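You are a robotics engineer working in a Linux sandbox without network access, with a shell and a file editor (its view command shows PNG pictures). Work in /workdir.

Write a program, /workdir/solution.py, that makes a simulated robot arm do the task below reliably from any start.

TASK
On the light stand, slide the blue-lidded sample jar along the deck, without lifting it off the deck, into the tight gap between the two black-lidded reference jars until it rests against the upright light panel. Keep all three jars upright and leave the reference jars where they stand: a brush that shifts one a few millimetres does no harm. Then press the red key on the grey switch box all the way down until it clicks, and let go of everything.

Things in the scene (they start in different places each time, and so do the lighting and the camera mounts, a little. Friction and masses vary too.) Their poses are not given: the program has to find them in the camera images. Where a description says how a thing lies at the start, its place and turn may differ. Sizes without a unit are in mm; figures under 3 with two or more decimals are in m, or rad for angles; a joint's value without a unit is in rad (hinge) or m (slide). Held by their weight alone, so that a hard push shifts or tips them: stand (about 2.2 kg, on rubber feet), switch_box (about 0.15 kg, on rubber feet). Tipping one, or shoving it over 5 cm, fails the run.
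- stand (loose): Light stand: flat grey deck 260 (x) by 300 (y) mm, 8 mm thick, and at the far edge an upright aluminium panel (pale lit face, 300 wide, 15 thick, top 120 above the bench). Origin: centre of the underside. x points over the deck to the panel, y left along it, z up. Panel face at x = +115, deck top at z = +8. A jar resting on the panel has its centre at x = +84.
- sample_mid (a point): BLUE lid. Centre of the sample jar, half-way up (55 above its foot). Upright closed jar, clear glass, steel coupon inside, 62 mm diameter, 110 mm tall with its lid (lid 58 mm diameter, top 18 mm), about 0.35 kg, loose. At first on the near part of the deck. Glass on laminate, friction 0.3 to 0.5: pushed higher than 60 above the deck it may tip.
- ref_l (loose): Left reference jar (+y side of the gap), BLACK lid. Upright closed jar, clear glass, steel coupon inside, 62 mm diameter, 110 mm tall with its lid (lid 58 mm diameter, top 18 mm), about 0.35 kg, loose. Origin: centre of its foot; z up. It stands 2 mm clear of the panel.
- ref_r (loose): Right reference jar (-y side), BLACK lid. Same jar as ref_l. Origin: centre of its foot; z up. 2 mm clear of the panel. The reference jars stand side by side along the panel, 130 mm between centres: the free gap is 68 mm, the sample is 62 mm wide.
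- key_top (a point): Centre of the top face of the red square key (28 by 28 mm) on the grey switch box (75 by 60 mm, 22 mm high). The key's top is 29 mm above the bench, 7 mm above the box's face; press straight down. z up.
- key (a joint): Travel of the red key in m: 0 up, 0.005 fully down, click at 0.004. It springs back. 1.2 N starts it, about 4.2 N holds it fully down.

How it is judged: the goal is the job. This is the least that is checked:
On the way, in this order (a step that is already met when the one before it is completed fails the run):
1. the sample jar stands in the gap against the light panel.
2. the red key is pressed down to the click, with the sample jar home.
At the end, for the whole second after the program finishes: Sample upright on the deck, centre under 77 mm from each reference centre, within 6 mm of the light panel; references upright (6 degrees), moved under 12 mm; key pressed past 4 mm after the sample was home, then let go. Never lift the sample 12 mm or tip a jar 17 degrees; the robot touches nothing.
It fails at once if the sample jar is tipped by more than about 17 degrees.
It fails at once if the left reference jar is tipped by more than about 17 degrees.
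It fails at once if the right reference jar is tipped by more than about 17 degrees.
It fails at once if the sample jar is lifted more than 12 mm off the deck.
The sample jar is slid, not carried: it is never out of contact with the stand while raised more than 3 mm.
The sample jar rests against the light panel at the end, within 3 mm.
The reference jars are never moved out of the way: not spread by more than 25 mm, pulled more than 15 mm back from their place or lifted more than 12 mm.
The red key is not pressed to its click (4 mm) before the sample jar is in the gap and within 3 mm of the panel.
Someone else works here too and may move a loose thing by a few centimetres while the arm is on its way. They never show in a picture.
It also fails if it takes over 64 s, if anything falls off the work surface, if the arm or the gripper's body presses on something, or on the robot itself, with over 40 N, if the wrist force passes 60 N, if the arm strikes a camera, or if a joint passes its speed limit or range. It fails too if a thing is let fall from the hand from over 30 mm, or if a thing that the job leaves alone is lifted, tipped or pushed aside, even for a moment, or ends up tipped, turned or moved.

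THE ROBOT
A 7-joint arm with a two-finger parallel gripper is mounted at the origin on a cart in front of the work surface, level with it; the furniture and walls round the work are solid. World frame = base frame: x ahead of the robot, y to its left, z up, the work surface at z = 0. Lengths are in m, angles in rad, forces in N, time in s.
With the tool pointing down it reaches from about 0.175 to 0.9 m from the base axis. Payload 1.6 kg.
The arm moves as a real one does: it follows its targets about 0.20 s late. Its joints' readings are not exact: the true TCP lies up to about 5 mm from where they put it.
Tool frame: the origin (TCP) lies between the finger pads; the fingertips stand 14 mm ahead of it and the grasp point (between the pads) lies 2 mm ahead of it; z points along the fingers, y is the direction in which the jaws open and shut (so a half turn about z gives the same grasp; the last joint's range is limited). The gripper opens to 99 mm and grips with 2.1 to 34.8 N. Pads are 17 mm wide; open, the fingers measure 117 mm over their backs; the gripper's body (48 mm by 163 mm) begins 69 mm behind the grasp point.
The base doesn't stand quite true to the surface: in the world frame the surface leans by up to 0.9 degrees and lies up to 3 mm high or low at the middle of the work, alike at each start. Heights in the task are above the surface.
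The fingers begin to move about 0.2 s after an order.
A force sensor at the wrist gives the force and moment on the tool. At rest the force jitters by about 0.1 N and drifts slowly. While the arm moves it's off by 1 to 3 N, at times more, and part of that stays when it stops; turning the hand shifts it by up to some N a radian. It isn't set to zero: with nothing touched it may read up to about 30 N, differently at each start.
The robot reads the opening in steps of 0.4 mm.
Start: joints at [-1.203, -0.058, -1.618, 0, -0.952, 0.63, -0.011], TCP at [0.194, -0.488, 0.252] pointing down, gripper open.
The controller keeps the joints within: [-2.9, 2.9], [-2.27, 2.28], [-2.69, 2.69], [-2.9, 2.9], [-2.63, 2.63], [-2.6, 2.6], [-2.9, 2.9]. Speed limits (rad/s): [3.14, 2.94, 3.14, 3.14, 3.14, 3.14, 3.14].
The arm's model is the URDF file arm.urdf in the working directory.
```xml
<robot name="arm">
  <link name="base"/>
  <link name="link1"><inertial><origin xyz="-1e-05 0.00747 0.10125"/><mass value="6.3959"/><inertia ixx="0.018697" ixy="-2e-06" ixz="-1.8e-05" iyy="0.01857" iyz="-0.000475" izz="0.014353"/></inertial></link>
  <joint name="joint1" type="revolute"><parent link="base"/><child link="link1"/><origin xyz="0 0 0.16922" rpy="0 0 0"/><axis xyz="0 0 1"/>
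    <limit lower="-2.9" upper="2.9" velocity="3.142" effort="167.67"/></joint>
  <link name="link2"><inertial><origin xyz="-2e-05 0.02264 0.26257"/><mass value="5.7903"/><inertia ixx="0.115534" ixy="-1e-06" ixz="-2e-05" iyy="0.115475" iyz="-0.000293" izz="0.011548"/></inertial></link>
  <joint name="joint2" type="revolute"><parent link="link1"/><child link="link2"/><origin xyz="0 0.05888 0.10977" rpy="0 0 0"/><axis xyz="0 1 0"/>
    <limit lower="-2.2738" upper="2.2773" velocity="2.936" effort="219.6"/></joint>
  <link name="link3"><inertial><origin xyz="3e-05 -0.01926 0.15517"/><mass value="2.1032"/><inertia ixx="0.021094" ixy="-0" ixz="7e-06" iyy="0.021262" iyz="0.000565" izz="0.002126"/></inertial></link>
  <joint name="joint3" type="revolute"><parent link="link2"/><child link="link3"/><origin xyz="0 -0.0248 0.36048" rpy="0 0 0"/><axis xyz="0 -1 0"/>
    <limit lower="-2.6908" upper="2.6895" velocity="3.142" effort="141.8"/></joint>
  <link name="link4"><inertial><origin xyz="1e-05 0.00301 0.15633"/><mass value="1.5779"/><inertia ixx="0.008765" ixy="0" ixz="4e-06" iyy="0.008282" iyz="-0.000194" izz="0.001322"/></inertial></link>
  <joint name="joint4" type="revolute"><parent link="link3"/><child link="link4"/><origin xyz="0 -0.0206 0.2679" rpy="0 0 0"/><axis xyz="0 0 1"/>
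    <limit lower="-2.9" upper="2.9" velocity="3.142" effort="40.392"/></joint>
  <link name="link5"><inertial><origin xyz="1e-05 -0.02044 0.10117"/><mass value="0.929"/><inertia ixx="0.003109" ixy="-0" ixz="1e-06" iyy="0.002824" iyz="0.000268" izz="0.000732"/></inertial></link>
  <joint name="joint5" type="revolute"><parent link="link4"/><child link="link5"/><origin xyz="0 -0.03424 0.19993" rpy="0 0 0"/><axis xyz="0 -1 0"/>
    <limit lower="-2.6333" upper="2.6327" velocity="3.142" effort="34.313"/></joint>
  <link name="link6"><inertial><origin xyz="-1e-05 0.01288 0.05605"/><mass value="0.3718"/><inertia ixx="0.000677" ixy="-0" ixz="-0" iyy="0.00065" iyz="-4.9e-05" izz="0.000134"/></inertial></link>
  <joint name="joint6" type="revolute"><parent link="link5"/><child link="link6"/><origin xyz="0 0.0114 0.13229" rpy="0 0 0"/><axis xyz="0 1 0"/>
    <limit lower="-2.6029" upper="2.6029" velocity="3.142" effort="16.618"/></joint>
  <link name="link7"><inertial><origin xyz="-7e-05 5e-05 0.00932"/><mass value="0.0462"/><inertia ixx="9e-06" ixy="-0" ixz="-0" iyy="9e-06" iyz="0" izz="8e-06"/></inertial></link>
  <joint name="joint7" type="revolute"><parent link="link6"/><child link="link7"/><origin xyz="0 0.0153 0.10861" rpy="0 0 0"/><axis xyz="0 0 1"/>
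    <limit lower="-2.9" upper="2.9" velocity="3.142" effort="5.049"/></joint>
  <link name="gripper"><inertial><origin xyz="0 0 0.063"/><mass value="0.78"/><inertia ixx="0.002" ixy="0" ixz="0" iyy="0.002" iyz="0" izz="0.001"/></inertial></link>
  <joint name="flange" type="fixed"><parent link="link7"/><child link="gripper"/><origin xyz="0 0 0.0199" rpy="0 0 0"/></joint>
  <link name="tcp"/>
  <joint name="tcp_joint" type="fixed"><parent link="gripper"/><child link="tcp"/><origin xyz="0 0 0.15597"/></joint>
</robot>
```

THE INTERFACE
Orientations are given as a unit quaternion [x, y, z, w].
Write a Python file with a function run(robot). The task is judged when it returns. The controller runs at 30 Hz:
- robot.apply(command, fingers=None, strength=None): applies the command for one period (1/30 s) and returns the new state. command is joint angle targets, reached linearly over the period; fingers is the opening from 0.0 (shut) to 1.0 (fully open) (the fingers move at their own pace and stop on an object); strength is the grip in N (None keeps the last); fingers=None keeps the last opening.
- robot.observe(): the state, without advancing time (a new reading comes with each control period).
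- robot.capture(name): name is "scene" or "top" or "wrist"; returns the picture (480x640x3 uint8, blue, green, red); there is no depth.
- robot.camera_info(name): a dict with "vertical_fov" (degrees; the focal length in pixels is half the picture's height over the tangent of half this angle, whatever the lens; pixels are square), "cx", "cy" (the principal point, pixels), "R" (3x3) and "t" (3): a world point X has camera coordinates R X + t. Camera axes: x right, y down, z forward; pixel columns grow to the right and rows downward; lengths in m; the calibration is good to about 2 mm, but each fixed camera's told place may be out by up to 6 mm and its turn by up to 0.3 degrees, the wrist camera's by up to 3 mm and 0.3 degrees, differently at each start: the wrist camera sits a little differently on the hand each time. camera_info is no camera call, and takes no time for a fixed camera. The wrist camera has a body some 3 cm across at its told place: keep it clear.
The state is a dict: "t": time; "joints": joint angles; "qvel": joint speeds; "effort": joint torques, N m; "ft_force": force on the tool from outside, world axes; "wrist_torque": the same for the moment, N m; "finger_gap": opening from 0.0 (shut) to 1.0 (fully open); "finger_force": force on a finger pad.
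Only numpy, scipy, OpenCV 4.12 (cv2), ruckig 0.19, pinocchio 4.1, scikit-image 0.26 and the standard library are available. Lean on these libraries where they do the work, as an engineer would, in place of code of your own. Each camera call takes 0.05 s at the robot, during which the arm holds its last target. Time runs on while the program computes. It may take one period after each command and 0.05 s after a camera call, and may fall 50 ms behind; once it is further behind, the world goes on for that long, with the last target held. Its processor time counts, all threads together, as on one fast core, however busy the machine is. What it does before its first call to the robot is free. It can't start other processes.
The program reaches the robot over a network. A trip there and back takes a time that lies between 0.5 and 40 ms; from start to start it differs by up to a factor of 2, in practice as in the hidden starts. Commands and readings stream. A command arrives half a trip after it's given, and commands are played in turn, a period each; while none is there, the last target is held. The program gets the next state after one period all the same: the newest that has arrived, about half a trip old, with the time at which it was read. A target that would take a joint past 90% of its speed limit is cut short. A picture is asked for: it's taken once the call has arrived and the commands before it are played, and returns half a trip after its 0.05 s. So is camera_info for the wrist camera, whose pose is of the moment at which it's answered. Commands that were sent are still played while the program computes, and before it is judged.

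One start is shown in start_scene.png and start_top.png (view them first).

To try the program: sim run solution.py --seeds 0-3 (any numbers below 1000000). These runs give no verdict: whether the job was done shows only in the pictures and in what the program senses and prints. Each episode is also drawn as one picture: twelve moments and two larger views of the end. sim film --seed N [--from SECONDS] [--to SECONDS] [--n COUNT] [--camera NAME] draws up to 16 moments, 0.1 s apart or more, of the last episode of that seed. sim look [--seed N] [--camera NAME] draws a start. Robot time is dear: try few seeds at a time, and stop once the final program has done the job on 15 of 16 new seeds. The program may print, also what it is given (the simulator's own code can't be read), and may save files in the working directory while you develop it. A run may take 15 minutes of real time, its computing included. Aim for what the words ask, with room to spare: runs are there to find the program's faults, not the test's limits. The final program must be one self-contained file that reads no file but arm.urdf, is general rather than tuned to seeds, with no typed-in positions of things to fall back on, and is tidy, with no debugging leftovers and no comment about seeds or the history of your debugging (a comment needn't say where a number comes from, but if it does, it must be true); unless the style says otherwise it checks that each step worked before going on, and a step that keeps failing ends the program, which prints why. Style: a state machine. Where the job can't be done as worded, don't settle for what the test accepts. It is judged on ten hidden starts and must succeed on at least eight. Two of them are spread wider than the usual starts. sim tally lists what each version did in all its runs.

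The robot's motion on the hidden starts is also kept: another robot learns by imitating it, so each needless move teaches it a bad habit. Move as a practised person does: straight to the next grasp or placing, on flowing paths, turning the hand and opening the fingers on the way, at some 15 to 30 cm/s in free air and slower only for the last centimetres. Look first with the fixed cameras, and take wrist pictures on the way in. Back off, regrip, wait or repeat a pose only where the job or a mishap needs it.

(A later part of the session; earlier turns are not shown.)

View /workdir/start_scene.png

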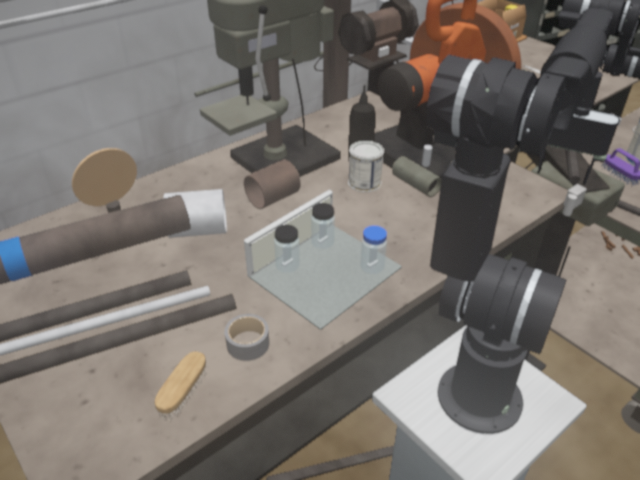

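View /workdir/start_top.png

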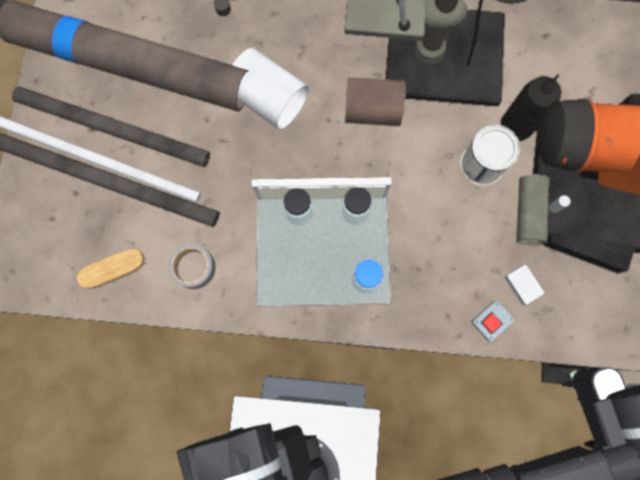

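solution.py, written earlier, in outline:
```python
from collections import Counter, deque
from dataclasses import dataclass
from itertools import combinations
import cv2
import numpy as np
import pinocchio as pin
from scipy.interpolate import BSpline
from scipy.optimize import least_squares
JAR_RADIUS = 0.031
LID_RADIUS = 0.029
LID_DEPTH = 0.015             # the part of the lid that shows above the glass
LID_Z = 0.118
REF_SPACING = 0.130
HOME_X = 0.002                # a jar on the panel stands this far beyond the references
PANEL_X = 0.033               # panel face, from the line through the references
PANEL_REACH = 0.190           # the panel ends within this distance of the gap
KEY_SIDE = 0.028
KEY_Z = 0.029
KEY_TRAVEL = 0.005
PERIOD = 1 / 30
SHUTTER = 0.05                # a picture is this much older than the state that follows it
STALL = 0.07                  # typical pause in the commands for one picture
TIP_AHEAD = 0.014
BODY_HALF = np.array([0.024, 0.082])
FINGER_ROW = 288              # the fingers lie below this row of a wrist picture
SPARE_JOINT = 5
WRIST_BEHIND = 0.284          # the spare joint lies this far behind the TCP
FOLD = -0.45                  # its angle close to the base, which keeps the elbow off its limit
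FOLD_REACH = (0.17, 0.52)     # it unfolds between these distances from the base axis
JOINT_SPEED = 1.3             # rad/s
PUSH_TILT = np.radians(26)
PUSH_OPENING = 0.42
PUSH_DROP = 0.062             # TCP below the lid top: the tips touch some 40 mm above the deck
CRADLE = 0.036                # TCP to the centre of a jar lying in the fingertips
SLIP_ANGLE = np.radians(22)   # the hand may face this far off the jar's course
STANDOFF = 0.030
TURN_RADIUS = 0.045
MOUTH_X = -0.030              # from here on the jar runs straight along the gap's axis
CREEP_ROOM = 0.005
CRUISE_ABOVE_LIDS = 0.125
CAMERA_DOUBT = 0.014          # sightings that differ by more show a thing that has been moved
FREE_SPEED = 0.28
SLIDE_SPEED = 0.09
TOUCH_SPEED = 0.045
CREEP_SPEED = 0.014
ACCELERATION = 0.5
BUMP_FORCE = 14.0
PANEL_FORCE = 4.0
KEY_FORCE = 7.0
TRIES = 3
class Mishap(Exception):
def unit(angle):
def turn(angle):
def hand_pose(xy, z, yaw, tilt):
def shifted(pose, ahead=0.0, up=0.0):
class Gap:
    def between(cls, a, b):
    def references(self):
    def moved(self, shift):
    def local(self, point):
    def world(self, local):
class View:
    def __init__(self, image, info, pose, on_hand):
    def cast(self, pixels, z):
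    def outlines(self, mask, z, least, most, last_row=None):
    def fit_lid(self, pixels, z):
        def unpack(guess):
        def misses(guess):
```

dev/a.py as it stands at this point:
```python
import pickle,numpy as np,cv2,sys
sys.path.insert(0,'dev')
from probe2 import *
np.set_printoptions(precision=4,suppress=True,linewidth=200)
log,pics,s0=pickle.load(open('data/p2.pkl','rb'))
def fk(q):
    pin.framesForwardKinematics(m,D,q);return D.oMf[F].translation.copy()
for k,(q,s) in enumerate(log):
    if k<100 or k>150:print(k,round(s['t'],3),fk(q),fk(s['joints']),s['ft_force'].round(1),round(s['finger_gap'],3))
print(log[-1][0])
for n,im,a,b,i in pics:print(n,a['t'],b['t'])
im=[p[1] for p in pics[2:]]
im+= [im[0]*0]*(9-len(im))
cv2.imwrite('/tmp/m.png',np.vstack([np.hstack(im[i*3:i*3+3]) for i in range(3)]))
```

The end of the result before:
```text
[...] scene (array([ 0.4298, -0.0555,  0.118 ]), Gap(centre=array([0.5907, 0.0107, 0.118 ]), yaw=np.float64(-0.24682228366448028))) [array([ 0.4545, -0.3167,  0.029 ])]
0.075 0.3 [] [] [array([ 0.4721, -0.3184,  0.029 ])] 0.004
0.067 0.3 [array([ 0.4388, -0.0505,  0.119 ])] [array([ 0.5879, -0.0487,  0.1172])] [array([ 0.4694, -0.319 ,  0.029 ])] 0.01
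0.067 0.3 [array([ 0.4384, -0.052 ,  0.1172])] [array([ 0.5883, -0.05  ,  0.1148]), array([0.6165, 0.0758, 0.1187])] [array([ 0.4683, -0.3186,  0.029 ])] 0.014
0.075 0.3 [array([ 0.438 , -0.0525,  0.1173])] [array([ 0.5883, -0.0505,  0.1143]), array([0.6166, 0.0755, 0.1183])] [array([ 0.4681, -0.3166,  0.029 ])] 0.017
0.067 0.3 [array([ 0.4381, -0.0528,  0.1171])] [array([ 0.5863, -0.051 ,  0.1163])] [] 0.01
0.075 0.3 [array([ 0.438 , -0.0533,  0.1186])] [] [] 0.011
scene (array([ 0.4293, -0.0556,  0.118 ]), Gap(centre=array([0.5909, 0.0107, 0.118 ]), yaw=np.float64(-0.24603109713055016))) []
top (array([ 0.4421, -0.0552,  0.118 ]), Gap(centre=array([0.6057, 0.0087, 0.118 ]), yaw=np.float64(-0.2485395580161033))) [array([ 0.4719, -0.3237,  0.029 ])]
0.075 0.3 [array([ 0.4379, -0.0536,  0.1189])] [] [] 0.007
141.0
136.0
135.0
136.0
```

```bash
cd /workdir; sim run dev/wrap.py --seeds 0-1
```

```text
seed 0: ran (13.24 s, 0.05 s of it while the program computed)
  peaks (forces smoothed over 0.04 s; joint_speed as a share of its limit): {'wrist_N': 16.46, 'joint_speed': 0.44}
  printed:
    0.01 == survey
    survey [ 0.4423 -0.0553  0.118 ] [0.6058 0.0087 0.118 ] -0.248 rel [-0.1427 -0.1021] key [ 0.4717 -0.3236  0.029 ]
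    0.01 == approach
      2.13 z0.224 S [ 0.4387 -0.0517  0.1172] refs 0 [0.6021 0.0122] -0.248 rel [-142.7451 -102.1368] cr [36.  0.]
      2.38 z0.200 S [ 0.4382 -0.0519  0.1149] refs 1 [0.6024 0.0128] -0.248 rel [-143.1971 -103.0426] cr [36.  0.]
      2.61 z0.145 S [ 0.4381 -0.0533  0.1179] refs 0 [0.6022 0.0114] -0.248 rel [-143.1971 -103.0426] cr [36.  0.]
      2.88 z0.087 S [ 0.4385 -0.0538  0.1188] refs 0 [0.6026 0.0109] -0.248 rel [-143.1971 -103.0426] cr [36.  0.]
    3.08 == slide
      5.02 z0.056 S [0.5463 0.0166 0.1179] refs 1 [0.6009 0.0119] -0.248 rel [-54.0691  -8.8084] cr [33.9096 -0.9356]
      5.32 z0.056 S [0.5616 0.0195 0.1178] refs 1 [0.6009 0.0122] -0.248 rel [-39.8742  -2.5579] cr [33.8368 -0.8085]
    5.92 == seat
    6.65 == withdraw
      7.49 z0.132 S [0.6034 0.0123 0.1178] refs 2 [0.6014 0.0131] -0.245 rel [ 2.1569 -0.3262] cr [33.8368 -0.8085]
    7.49 == reach_key
      8.86 z0.202 key [ 0.47   -0.3205  0.0288]
      9.06 z0.182 key [ 0.4705 -0.3207  0.0288]
      9.3 z0.130 key [ 0.4705 -0.3213  0.0288]
    9.67 == press
    done: the sample is home and the key was pressed
    data/run_213725019.pkl
seed 1: ran (11.57 s, 0.07 s of it while the program computed)
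  peaks (forces smoothed over 0.04 s; joint_speed as a share of its limit): {'wrist_N': 18.41, 'joint_speed': 0.26}
  printed:
    0.01 == survey
    survey [ 0.5228 -0.0799  0.118 ] [ 0.6127 -0.062   0.118 ] 0.221 rel [-0.0917  0.0022] key [0.4336 0.2417 0.029 ]
    0.01 == approach
      2.18 z0.226 S [ 0.528  -0.0808  0.1158] refs 2 [ 0.6191 -0.0632] 0.215 rel [-92.7149   2.231 ] cr [36.  0.]
      2.42 z0.205 S [ 0.5278 -0.0806  0.1135] refs 2 [ 0.6186 -0.0626] 0.215 rel [-92.5786   1.8546] cr [36.  0.]
      2.66 z0.150 S [ 0.5268 -0.0819  0.1161] refs 2 [ 0.6179 -0.064 ] 0.214 rel [-92.8704   1.8836] cr [36.  0.]
      2.97 z0.083 S [ 0.5275 -0.0823  0.1162] refs 0 [ 0.6186 -0.0644] 0.214 rel [-92.8704   1.8836] cr [36.  0.]
    3.13 == slide
      3.73 z0.054 S [ 0.5536 -0.0742  0.1174] refs 0 [ 0.6186 -0.0644] 0.214 rel [-65.589    4.2482] cr [34.4174  2.0334]
      4.03 z0.054 S [ 0.5769 -0.07    0.1171] refs 1 [ 0.6176 -0.064 ] 0.214 rel [-40.9885   2.7966] cr [34.4493  2.0781]
    4.63 == seat
    5.37 == withdraw
      6.21 z0.132 S [ 0.62   -0.0632  0.1153] refs 2 [ 0.6176 -0.0633] 0.215 rel [ 2.4375 -0.4744] cr [34.4493  2.0781]
    6.21 == reach_key
      7.51 z0.200 key [0.4341 0.2418 0.0263]
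      7.75 z0.175 key [0.434  0.2412 0.0263]
      7.95 z0.131 key [0.4339 0.2402 0.0263]
    8.35 == press
    done: the sample is home and the key was pressed
    data/run_213723830.pkl
seed 0 drawn, picture: /workdir/pics/film_5_0.png
seed 1 drawn, picture: /workdir/pics/film_5_1.png
2 run
```

View /workdir/pics/film_5_0.png

```bash
cd /workdir; cat > dev/show.py <<'E'
import sys,pickle;sys.path.insert(0,'.')
from solution import *
np.set_printoptions(precision=1,suppress=True,linewidth=200)
log,pics,info=pickle.load(open(sys.argv[1],'rb'))
m=pin.buildModelFromUrdf('arm.urdf');D=m.createData()
def fk(q):
    pin.framesForwardKinematics(m,D,q);return D.oMf[m.getFrameId('tcp')].translation.copy()*1000
ph=sys.argv[2].split(',') if len(sys.argv)>2 else []
for k,(q,s,p) in enumerate(log):
    if p in ph:print(p,round(s['t'],2),fk(q),fk(s['joints']),s['ft_force'],round(s['finger_gap'],3),round(s['finger_force'],1))
im=[p[1] for p in pics];im+=[im[0]*0]*(-len(im)%4)
cv2.imwrite('/tmp/m.png',cv2.resize(np.vstack([np.hstack(im[i:i+4]) for i in range(0,len(im),4)]),None,fx=.75,fy=.75,interpolation=cv2.INTER_AREA))
# speed/force plot
T=np.array([s['t'] for q,s,p in log]);P=np.array([fk(s['joints']) for q,s,p in log]);V=np.linalg.norm(np.diff(P,axis=0),axis=1)/np.diff(T);F=np.array([s['ft_force'] for q,s,p in log]);F-=F[0]
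c=np.full((800,1600,3),255,np.uint8);X=T/T[-1]*1590
for y in range(0,400,100):cv2.line(c,(0,390-y),(1600,390-y),(200,200,200))
for y in range(-20,21,5):cv2.line(c,(0,600-10*y),(1600,600-10*y),(200,200,200))
cv2.polylines(c,[np.c_[X[1:],390-V].astype(np.int32)],False,(0,0,0))
for i,col in enumerate([(0,0,255),(0,160,0),(255,0,0)]):cv2.polylines(c,[np.c_[X,600-10*F[:,i]].astype(np.int32)],False,col)
for k in range(1,len(log)):
    if log[k][2]!=log[k-1][2]:cv2.line(c,(int(X[k]),0),(int(X[k]),800),(150,150,255));cv2.putText(c,log[k][2],(int(X[k]),15),0,.5,(0,0,0))
cv2.imwrite('/tmp/p.png',c)
E
python3 dev/show.py data/run_213725019.pkl seat,withdraw,press
```

View /tmp/m.png

View /tmp/p.png

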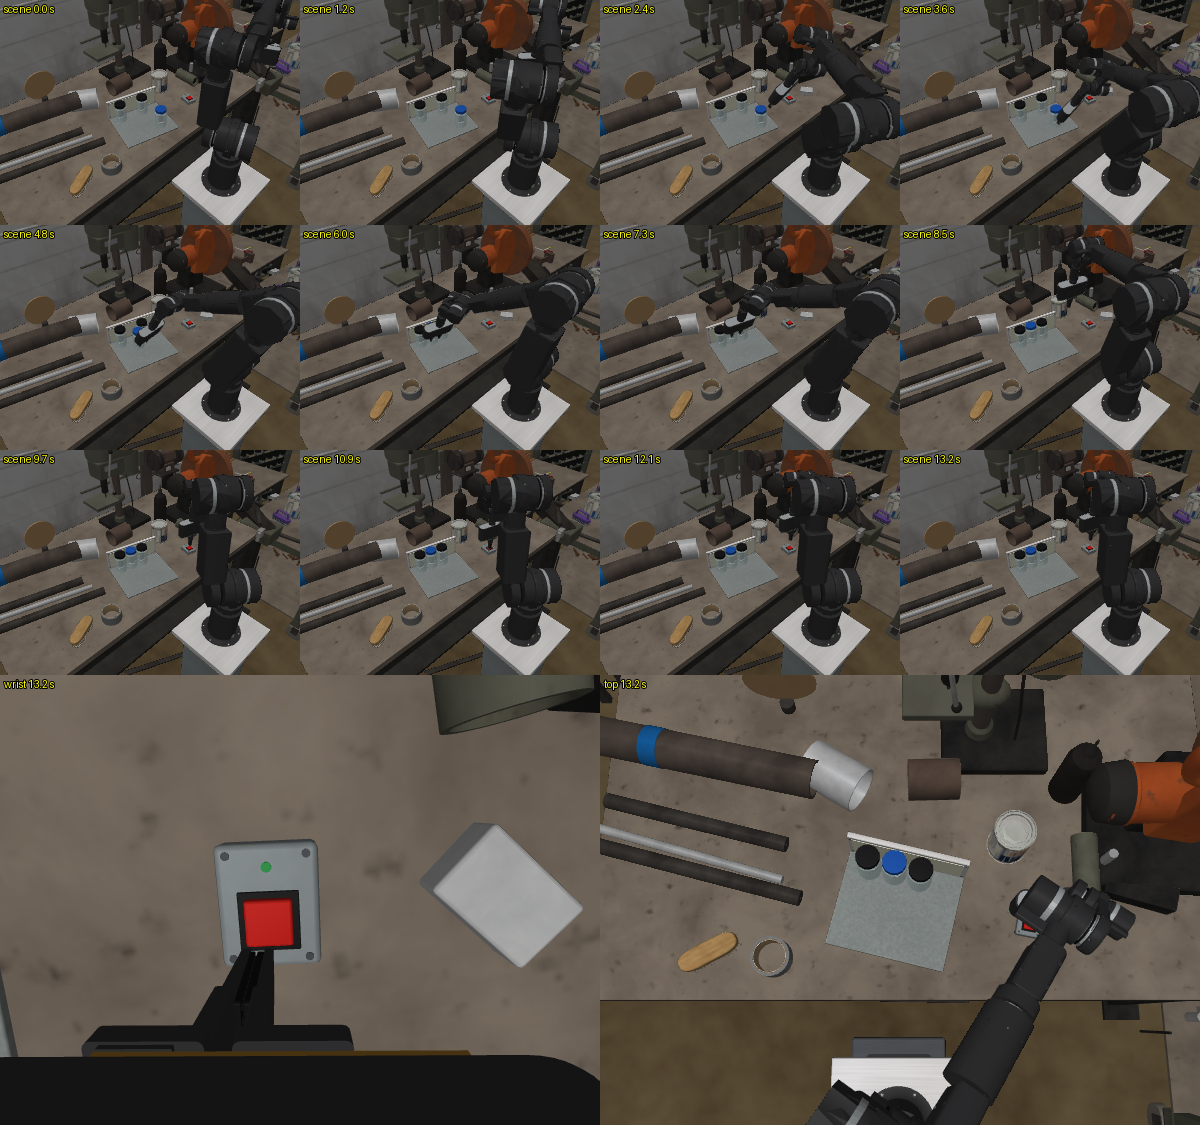

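```text
seat 5.95 [565.8  21.9  55.8] [560.9  23.   55.7] [ -2.5   3.6 -12.4] 0.42 0.5
seat 5.98 [566.3  21.8  55.8] [561.9  22.8  55.7] [ -2.9   3.8 -12.4] 0.42 0.5
seat 6.02 [566.7  21.7  55.8] [562.8  22.5  55.7] [ -3.3   4.  -12.6] 0.42 0.5
seat 6.05 [567.2  21.6  55.8] [563.6  22.3  55.7] [ -3.3   3.6 -12.6] 0.42 0.5
seat 6.08 [567.7  21.5  55.8] [564.3  22.1  55.7] [ -3.2   4.2 -13. ] 0.42 0.5
seat 6.12 [568.1  21.4  55.8] [564.8  21.9  55.7] [ -3.5   3.9 -12.9] 0.42 0.5
seat 6.15 [568.6  21.2  55.8] [565.4  21.8  55.7] [ -3.4   3.7 -12.8] 0.42 0.5
seat 6.18 [569.   21.1  55.8] [565.9  21.7  55.7] [ -3.6   3.6 -12.4] 0.42 0.5
seat 6.22 [569.5  21.   55.8] [566.4  21.6  55.8] [ -3.6   3.  -12.7] 0.42 0.5
seat 6.25 [569.9  20.9  55.8] [566.9  21.5  55.8] [ -3.8   3.5 -12.8] 0.42 0.5
seat 6.28 [570.4  20.8  55.8] [567.4  21.4  55.9] [ -4.1   3.6 -13. ] 0.42 0.5
seat 6.32 [570.8  20.7  55.8] [567.9  21.3  55.9] [ -3.7   3.2 -12.8] 0.42 0.5
seat 6.35 [571.3  20.6  55.8] [568.4  21.2  55.9] [ -3.5   3.6 -12.5] 0.42 0.5
seat 6.38 [571.7  20.4  55.8] [568.9  21.1  55.9] [ -3.4   3.6 -13. ] 0.42 0.5
seat 6.42 [572.2  20.3  55.8] [569.3  21.   55.9] [ -3.8   3.9 -13.3] 0.42 0.5
seat 6.45 [572.6  20.2  55.8] [569.8  20.9  55.9] [ -3.4   3.9 -13. ] 0.42 0.5
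seat 6.48 [573.1  20.1  55.8] [570.2  20.8  55.9] [ -3.8   3.6 -12.9] 0.42 0.5
seat 6.52 [573.5  20.   55.8] [570.6  20.7  55.8] [ -5.1   3.9 -12.8] 0.42 1.0
seat 6.55 [574.   19.9  55.8] [570.8  20.5  55.6] [ -6.2   4.6 -11.8] 0.42 1.5
seat 6.58 [574.4  19.8  55.8] [570.9  20.4  55.4] [ -7.6   5.3 -10.3] 0.42 2.1
seat 6.62 [574.9  19.6  55.8] [571.1  20.3  55.3] [-9.4  6.4 -8.8] 0.42 2.9
seat 6.65 [571.1  20.3  55.3] [571.3  20.2  55.1] [-11.2   6.7  -7.2] 0.42 3.8
withdraw 6.68 [570.6  20.5  55.3] [571.5  20.1  55. ] [-13.    7.5  -5. ] 0.42 4.7
withdraw 6.72 [569.5  20.7  55.4] [571.6  20.   54.9] [-15.1   7.6  -2.9] 0.42 5.3
withdraw 6.75 [567.9  21.1  55.6] [571.6  20.1  54.9] [-13.4   7.6  -4.4] 0.42 5.1
withdraw 6.78 [565.9  21.7  56.3] [571.6  20.1  54.9] [-12.3   7.7  -6.2] 0.42 4.7
withdraw 6.82 [563.5  22.3  57.5] [571.5  20.1  55. ] [-9.2  6.7 -8.7] 0.42 3.7
withdraw 6.85 [560.9  22.9  59.6] [571.2  20.2  55.2] [ -5.1   5.  -10.7] 0.42 2.2
withdraw 6.88 [558.3  23.6  62.4] [570.7  20.4  55.5] [ -2.3   3.9 -12.2] 0.42 0.7
withdraw 6.92 [555.9  24.2  66.1] [569.8  20.7  55.9] [ -3.    3.6 -11.4] 0.42 0.0
withdraw 6.95 [553.7  24.8  70.5] [568.1  20.9  56.4] [ -2.4   3.6 -11.5] 0.42 0.0
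withdraw 6.98 [551.7  25.3  75.7] [565.9  21.2  57.1] [ -2.1   3.5 -11.7] 0.42 0.0
withdraw 7.02 [549.8  25.7  81.5] [563.4  21.6  58.4] [ -2.8   3.2 -12. ] 0.42 0.0
withdraw 7.05 [548.2  26.1  87.9] [561.   22.   60.5] [ -2.5   2.6 -11.7] 0.42 0.0
withdraw 7.08 [546.8  26.5  95. ] [558.7  22.6  63.2] [ -2.4   3.6 -12.1] 0.42 0.0
withdraw 7.12 [545.6  26.8 102.7] [556.5  23.1  66.8] [ -3.1   4.3 -11.4] 0.42 0.0
withdraw 7.15 [544.6  27.1 110.9] [554.4  23.6  70.9] [ -1.9   4.8 -10.8] 0.42 0.0
withdraw 7.18 [543.8  27.3 119.5] [552.4  24.   75.7] [ -3.5   4.3 -11.4] 0.42 0.0
withdraw 7.22 [543.2  27.4 127.7] [550.6  24.5  81.3] [ -3.4   4.5 -12.8] 0.42 0.0
withdraw 7.25 [542.8  27.5 135.6] [549.1  24.9  87.6] [ -3.4   4.4 -13.6] 0.42 0.0
withdraw 7.28 [542.5  27.6 143.2] [547.9  25.2  94.6] [ -2.6   3.3 -13.1] 0.42 0.0
withdraw 7.32 [542.2  27.7 150.5] [547.   25.6 102.1] [ -1.9   4.4 -12. ] 0.42 0.0
withdraw 7.35 [542.1  27.7 157.3] [546.3  25.9 110.1] [ -1.3   3.3 -10.7] 0.42 0.0
withdraw 7.38 [542.1  27.7 163.9] [545.9  26.2 118.2] [ -3.1   4.1 -11.3] 0.42 0.0
withdraw 7.42 [542.1  27.7 167.8] [545.5  26.5 126.4] [ -4.1   4.3 -11.1] 0.42 0.0
press 9.7 [ 470.5 -321.3   50.4] [ 471.1 -321.2   62. ] [-3.3  4.  -9.6] 0.004 0.0
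press 9.73 [ 470.5 -321.3   49.9] [ 471.  -321.2   59.3] [-3.5  3.6 -9.7] 0.004 0.0
press 9.77 [ 470.5 -321.3   49.4] [ 470.8 -321.2   57. ] [-3.6  4.2 -9.4] 0.004 0.0
press 9.8 [ 470.5 -321.3   49. ] [ 470.7 -321.2   55.2] [-3.7  3.9 -9.4] 0.004 0.0
press 9.83 [ 470.5 -321.3   48.5] [ 470.7 -321.2   53.7] [-3.6  3.8 -9.2] 0.004 0.0
press 9.87 [ 470.5 -321.3   48. ] [ 470.7 -321.2   52.7] [-3.8  3.6 -9.5] 0.004 0.0
press 9.9 [ 470.5 -321.3   47.6] [ 470.8 -321.3   51.8] [-4.1  4.1 -9.7] 0.004 0.0
press 9.93 [ 470.5 -321.3   47.1] [ 470.9 -321.4   51.2] [-4.   4.1 -9.6] 0.004 0.0
press 9.97 [ 470.5 -321.3   46.6] [ 471.  -321.5   50.7] [-4.3  3.9 -9.8] 0.004 0.0
press 10.0 [ 470.5 -321.3   46.2] [ 471.1 -321.6   50.2] [-3.4  4.1 -9.4] 0.004 0.0
press 10.03 [ 470.5 -321.3   45.7] [ 471.1 -321.6   49.7] [-3.3  4.3 -9.7] 0.004 0.0
press 10.07 [ 470.5 -321.3   45.2] [ 471.1 -321.6   49.2] [-3.5  3.9 -9.4] 0.004 0.0
press 10.1 [ 470.5 -321.3   44.8] [ 471.1 -321.6   48.7] [-3.3  3.6 -9.2] 0.004 0.0
press 10.13 [ 470.5 -321.3   44.3] [ 471.  -321.6   48.1] [-3.2  3.8 -9.9] 0.004 0.0
press 10.17 [ 470.5 -321.3   43.8] [ 470.9 -321.5   47.5] [-4.   4.3 -9.2] 0.004 0.0
press 10.2 [ 470.5 -321.3   43.4] [ 470.9 -321.5   46.9] [-3.6  4.  -9.4] 0.004 0.0
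press 10.23 [ 470.5 -321.3   42.9] [ 470.8 -321.5   46.4] [-4.2  4.2 -9.1] 0.004 0.0
press 10.27 [ 470.5 -321.3   42.4] [ 470.8 -321.4   45.8] [-4.   3.8 -9.6] 0.004 0.0
press 10.3 [ 470.5 -321.3   42. ] [ 470.7 -321.4   45.2] [-3.4  3.3 -8.9] 0.004 0.0
press 10.33 [ 470.5 -321.3   41.5] [ 470.7 -321.4   44.7] [-3.2  3.6 -9.6] 0.004 0.0
press 10.37 [ 470.5 -321.3   41. ] [ 470.7 -321.4   44.2] [-3.6  3.3 -8.5] 0.004 0.5
press 10.4 [ 470.5 -321.3   40.6] [ 470.7 -321.4   43.7] [-4.   4.  -7.8] 0.004 0.7
press 10.43 [ 470.5 -321.3   40.1] [ 470.7 -321.4   43.3] [-3.5  3.9 -7.5] 0.004 0.8
press 10.47 [ 470.5 -321.3   39.6] [ 470.7 -321.4   42.9] [-3.5  4.3 -7.2] 0.004 0.9
press 10.5 [ 470.5 -321.3   39.2] [ 470.7 -321.4   42.4] [-3.8  4.  -6.6] 0.004 1.0
press 10.53 [ 470.5 -321.3   38.7] [ 470.7 -321.4   42. ] [-3.7  4.  -6.7] 0.004 1.2
press 10.57 [ 470.5 -321.3   38.2] [ 470.6 -321.4   41.5] [-4.2  3.8 -6.6] 0.004 1.3
press 10.6 [ 470.5 -321.3   37.8] [ 470.6 -321.4   41.1] [-3.7  4.  -6. ] 0.004 1.4
press 10.63 [ 470.5 -321.3   37.3] [ 470.6 -321.4   40.6] [-3.8  3.6 -5.8] 0.004 1.6
press 10.67 [ 470.5 -321.3   36.8] [ 470.6 -321.4   40.1] [-3.8  3.9 -5.2] 0.004 1.7
press 10.7 [ 470.5 -321.3   36.4] [ 470.6 -321.4   39.6] [-3.7  4.  -5. ] 0.004 1.9
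press 10.73 [ 470.5 -321.3   35.9] [ 470.6 -321.4   39.2] [-4.2  3.9 -5.3] 0.004 2.0
press 10.77 [ 470.5 -321.3   35.4] [ 470.6 -321.4   38.9] [-5.8  5.   2.9] 0.004 5.9
press 10.8 [ 470.6 -321.4   38.9] [ 470.6 -321.4   38.8] [-6.4  5.6  5.5] 0.004 7.3
press 10.83 [ 470.6 -321.4   39.4] [ 470.7 -321.4   38.7] [-7.   6.1  6.8] 0.004 7.9
press 10.87 [ 470.6 -321.4   40.5] [ 470.7 -321.4   38.7] [-6.9  6.3  7.4] 0.004 8.3
press 10.9 [ 470.6 -321.4   42.2] [ 470.7 -321.4   38.7] [-6.8  6.4  7.2] 0.004 8.1
press 10.93 [ 470.6 -321.4   44.4] [ 470.7 -321.4   38.8] [-6.2  5.6  4.1] 0.004 6.7
press 10.97 [ 470.6 -321.4   47.2] [ 470.6 -321.4   39. ] [-5.   5.1 -1.1] 0.004 4.0
press 11.0 [ 470.6 -321.4   50.5] [ 470.6 -321.4   39.2] [-3.6  4.1 -5.8] 0.004 2.0
press 11.03 [ 470.6 -321.4   54.4] [ 470.6 -321.3   39.6] [-2.9  3.2 -5.7] 0.004 1.8
press 11.07 [ 470.6 -321.4   58.9] [ 470.6 -321.3   40.6] [-2.   3.4 -7. ] 0.004 1.5
press 11.1 [ 470.6 -321.4   63.9] [ 470.6 -321.3   42. ] [-1.9  2.1 -7.9] 0.004 1.1
press 11.13 [ 470.6 -321.4   68.7] [ 470.4 -321.2   44.1] [-2.8  2.4 -8.6] 0.004 0.5
press 11.17 [ 470.6 -321.4   73.2] [ 469.9 -320.9   46.6] [ -5.    4.4 -10.2] 0.004 0.0
press 11.2 [ 470.6 -321.4   77.4] [ 469.4 -320.5   49.7] [ -4.9   4.9 -10.6] 0.004 0.0
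press 11.23 [ 470.6 -321.4   81.2] [ 469.3 -320.5   53.5] [-4.2  5.1 -9.4] 0.004 0.0
press 11.27 [ 470.6 -321.4   84.6] [ 469.5 -320.6   57.8] [-4.1  3.6 -8.8] 0.004 0.0
press 11.3 [ 470.6 -321.4   87.7] [ 469.9 -320.9   62.4] [-4.5  2.5 -8.7] 0.004 0.0
press 11.33 [ 470.6 -321.4   90.5] [ 470.4 -321.2   67.2] [-4.7  3.3 -9.5] 0.004 0.0
press 11.37 [ 470.6 -321.4   92.8] [ 470.8 -321.5   71.8] [-3.9  3.  -9.4] 0.004 0.0
press 11.4 [ 470.6 -321.4   94.9] [ 471.1 -321.7   76.3] [-3.3  2.9 -9.8] 0.004 0.0
press 11.43 [ 470.6 -321.4   96.5] [ 471.4 -321.9   80.3] [ -3.2   2.7 -10.7] 0.004 0.0
press 11.47 [ 470.6 -321.4   97.8] [ 471.5 -322.    83.9] [ -3.5   3.1 -10.6] 0.004 0.0
press 11.5 [ 470.6 -321.4   98.7] [ 471.5 -322.    87. ] [ -3.5   3.3 -11.3] 0.004 0.0
press 11.53 [ 470.6 -321.4   98.9] [ 471.5 -322.    89.7] [-3.8  3.  -9.5] 0.004 0.0
```

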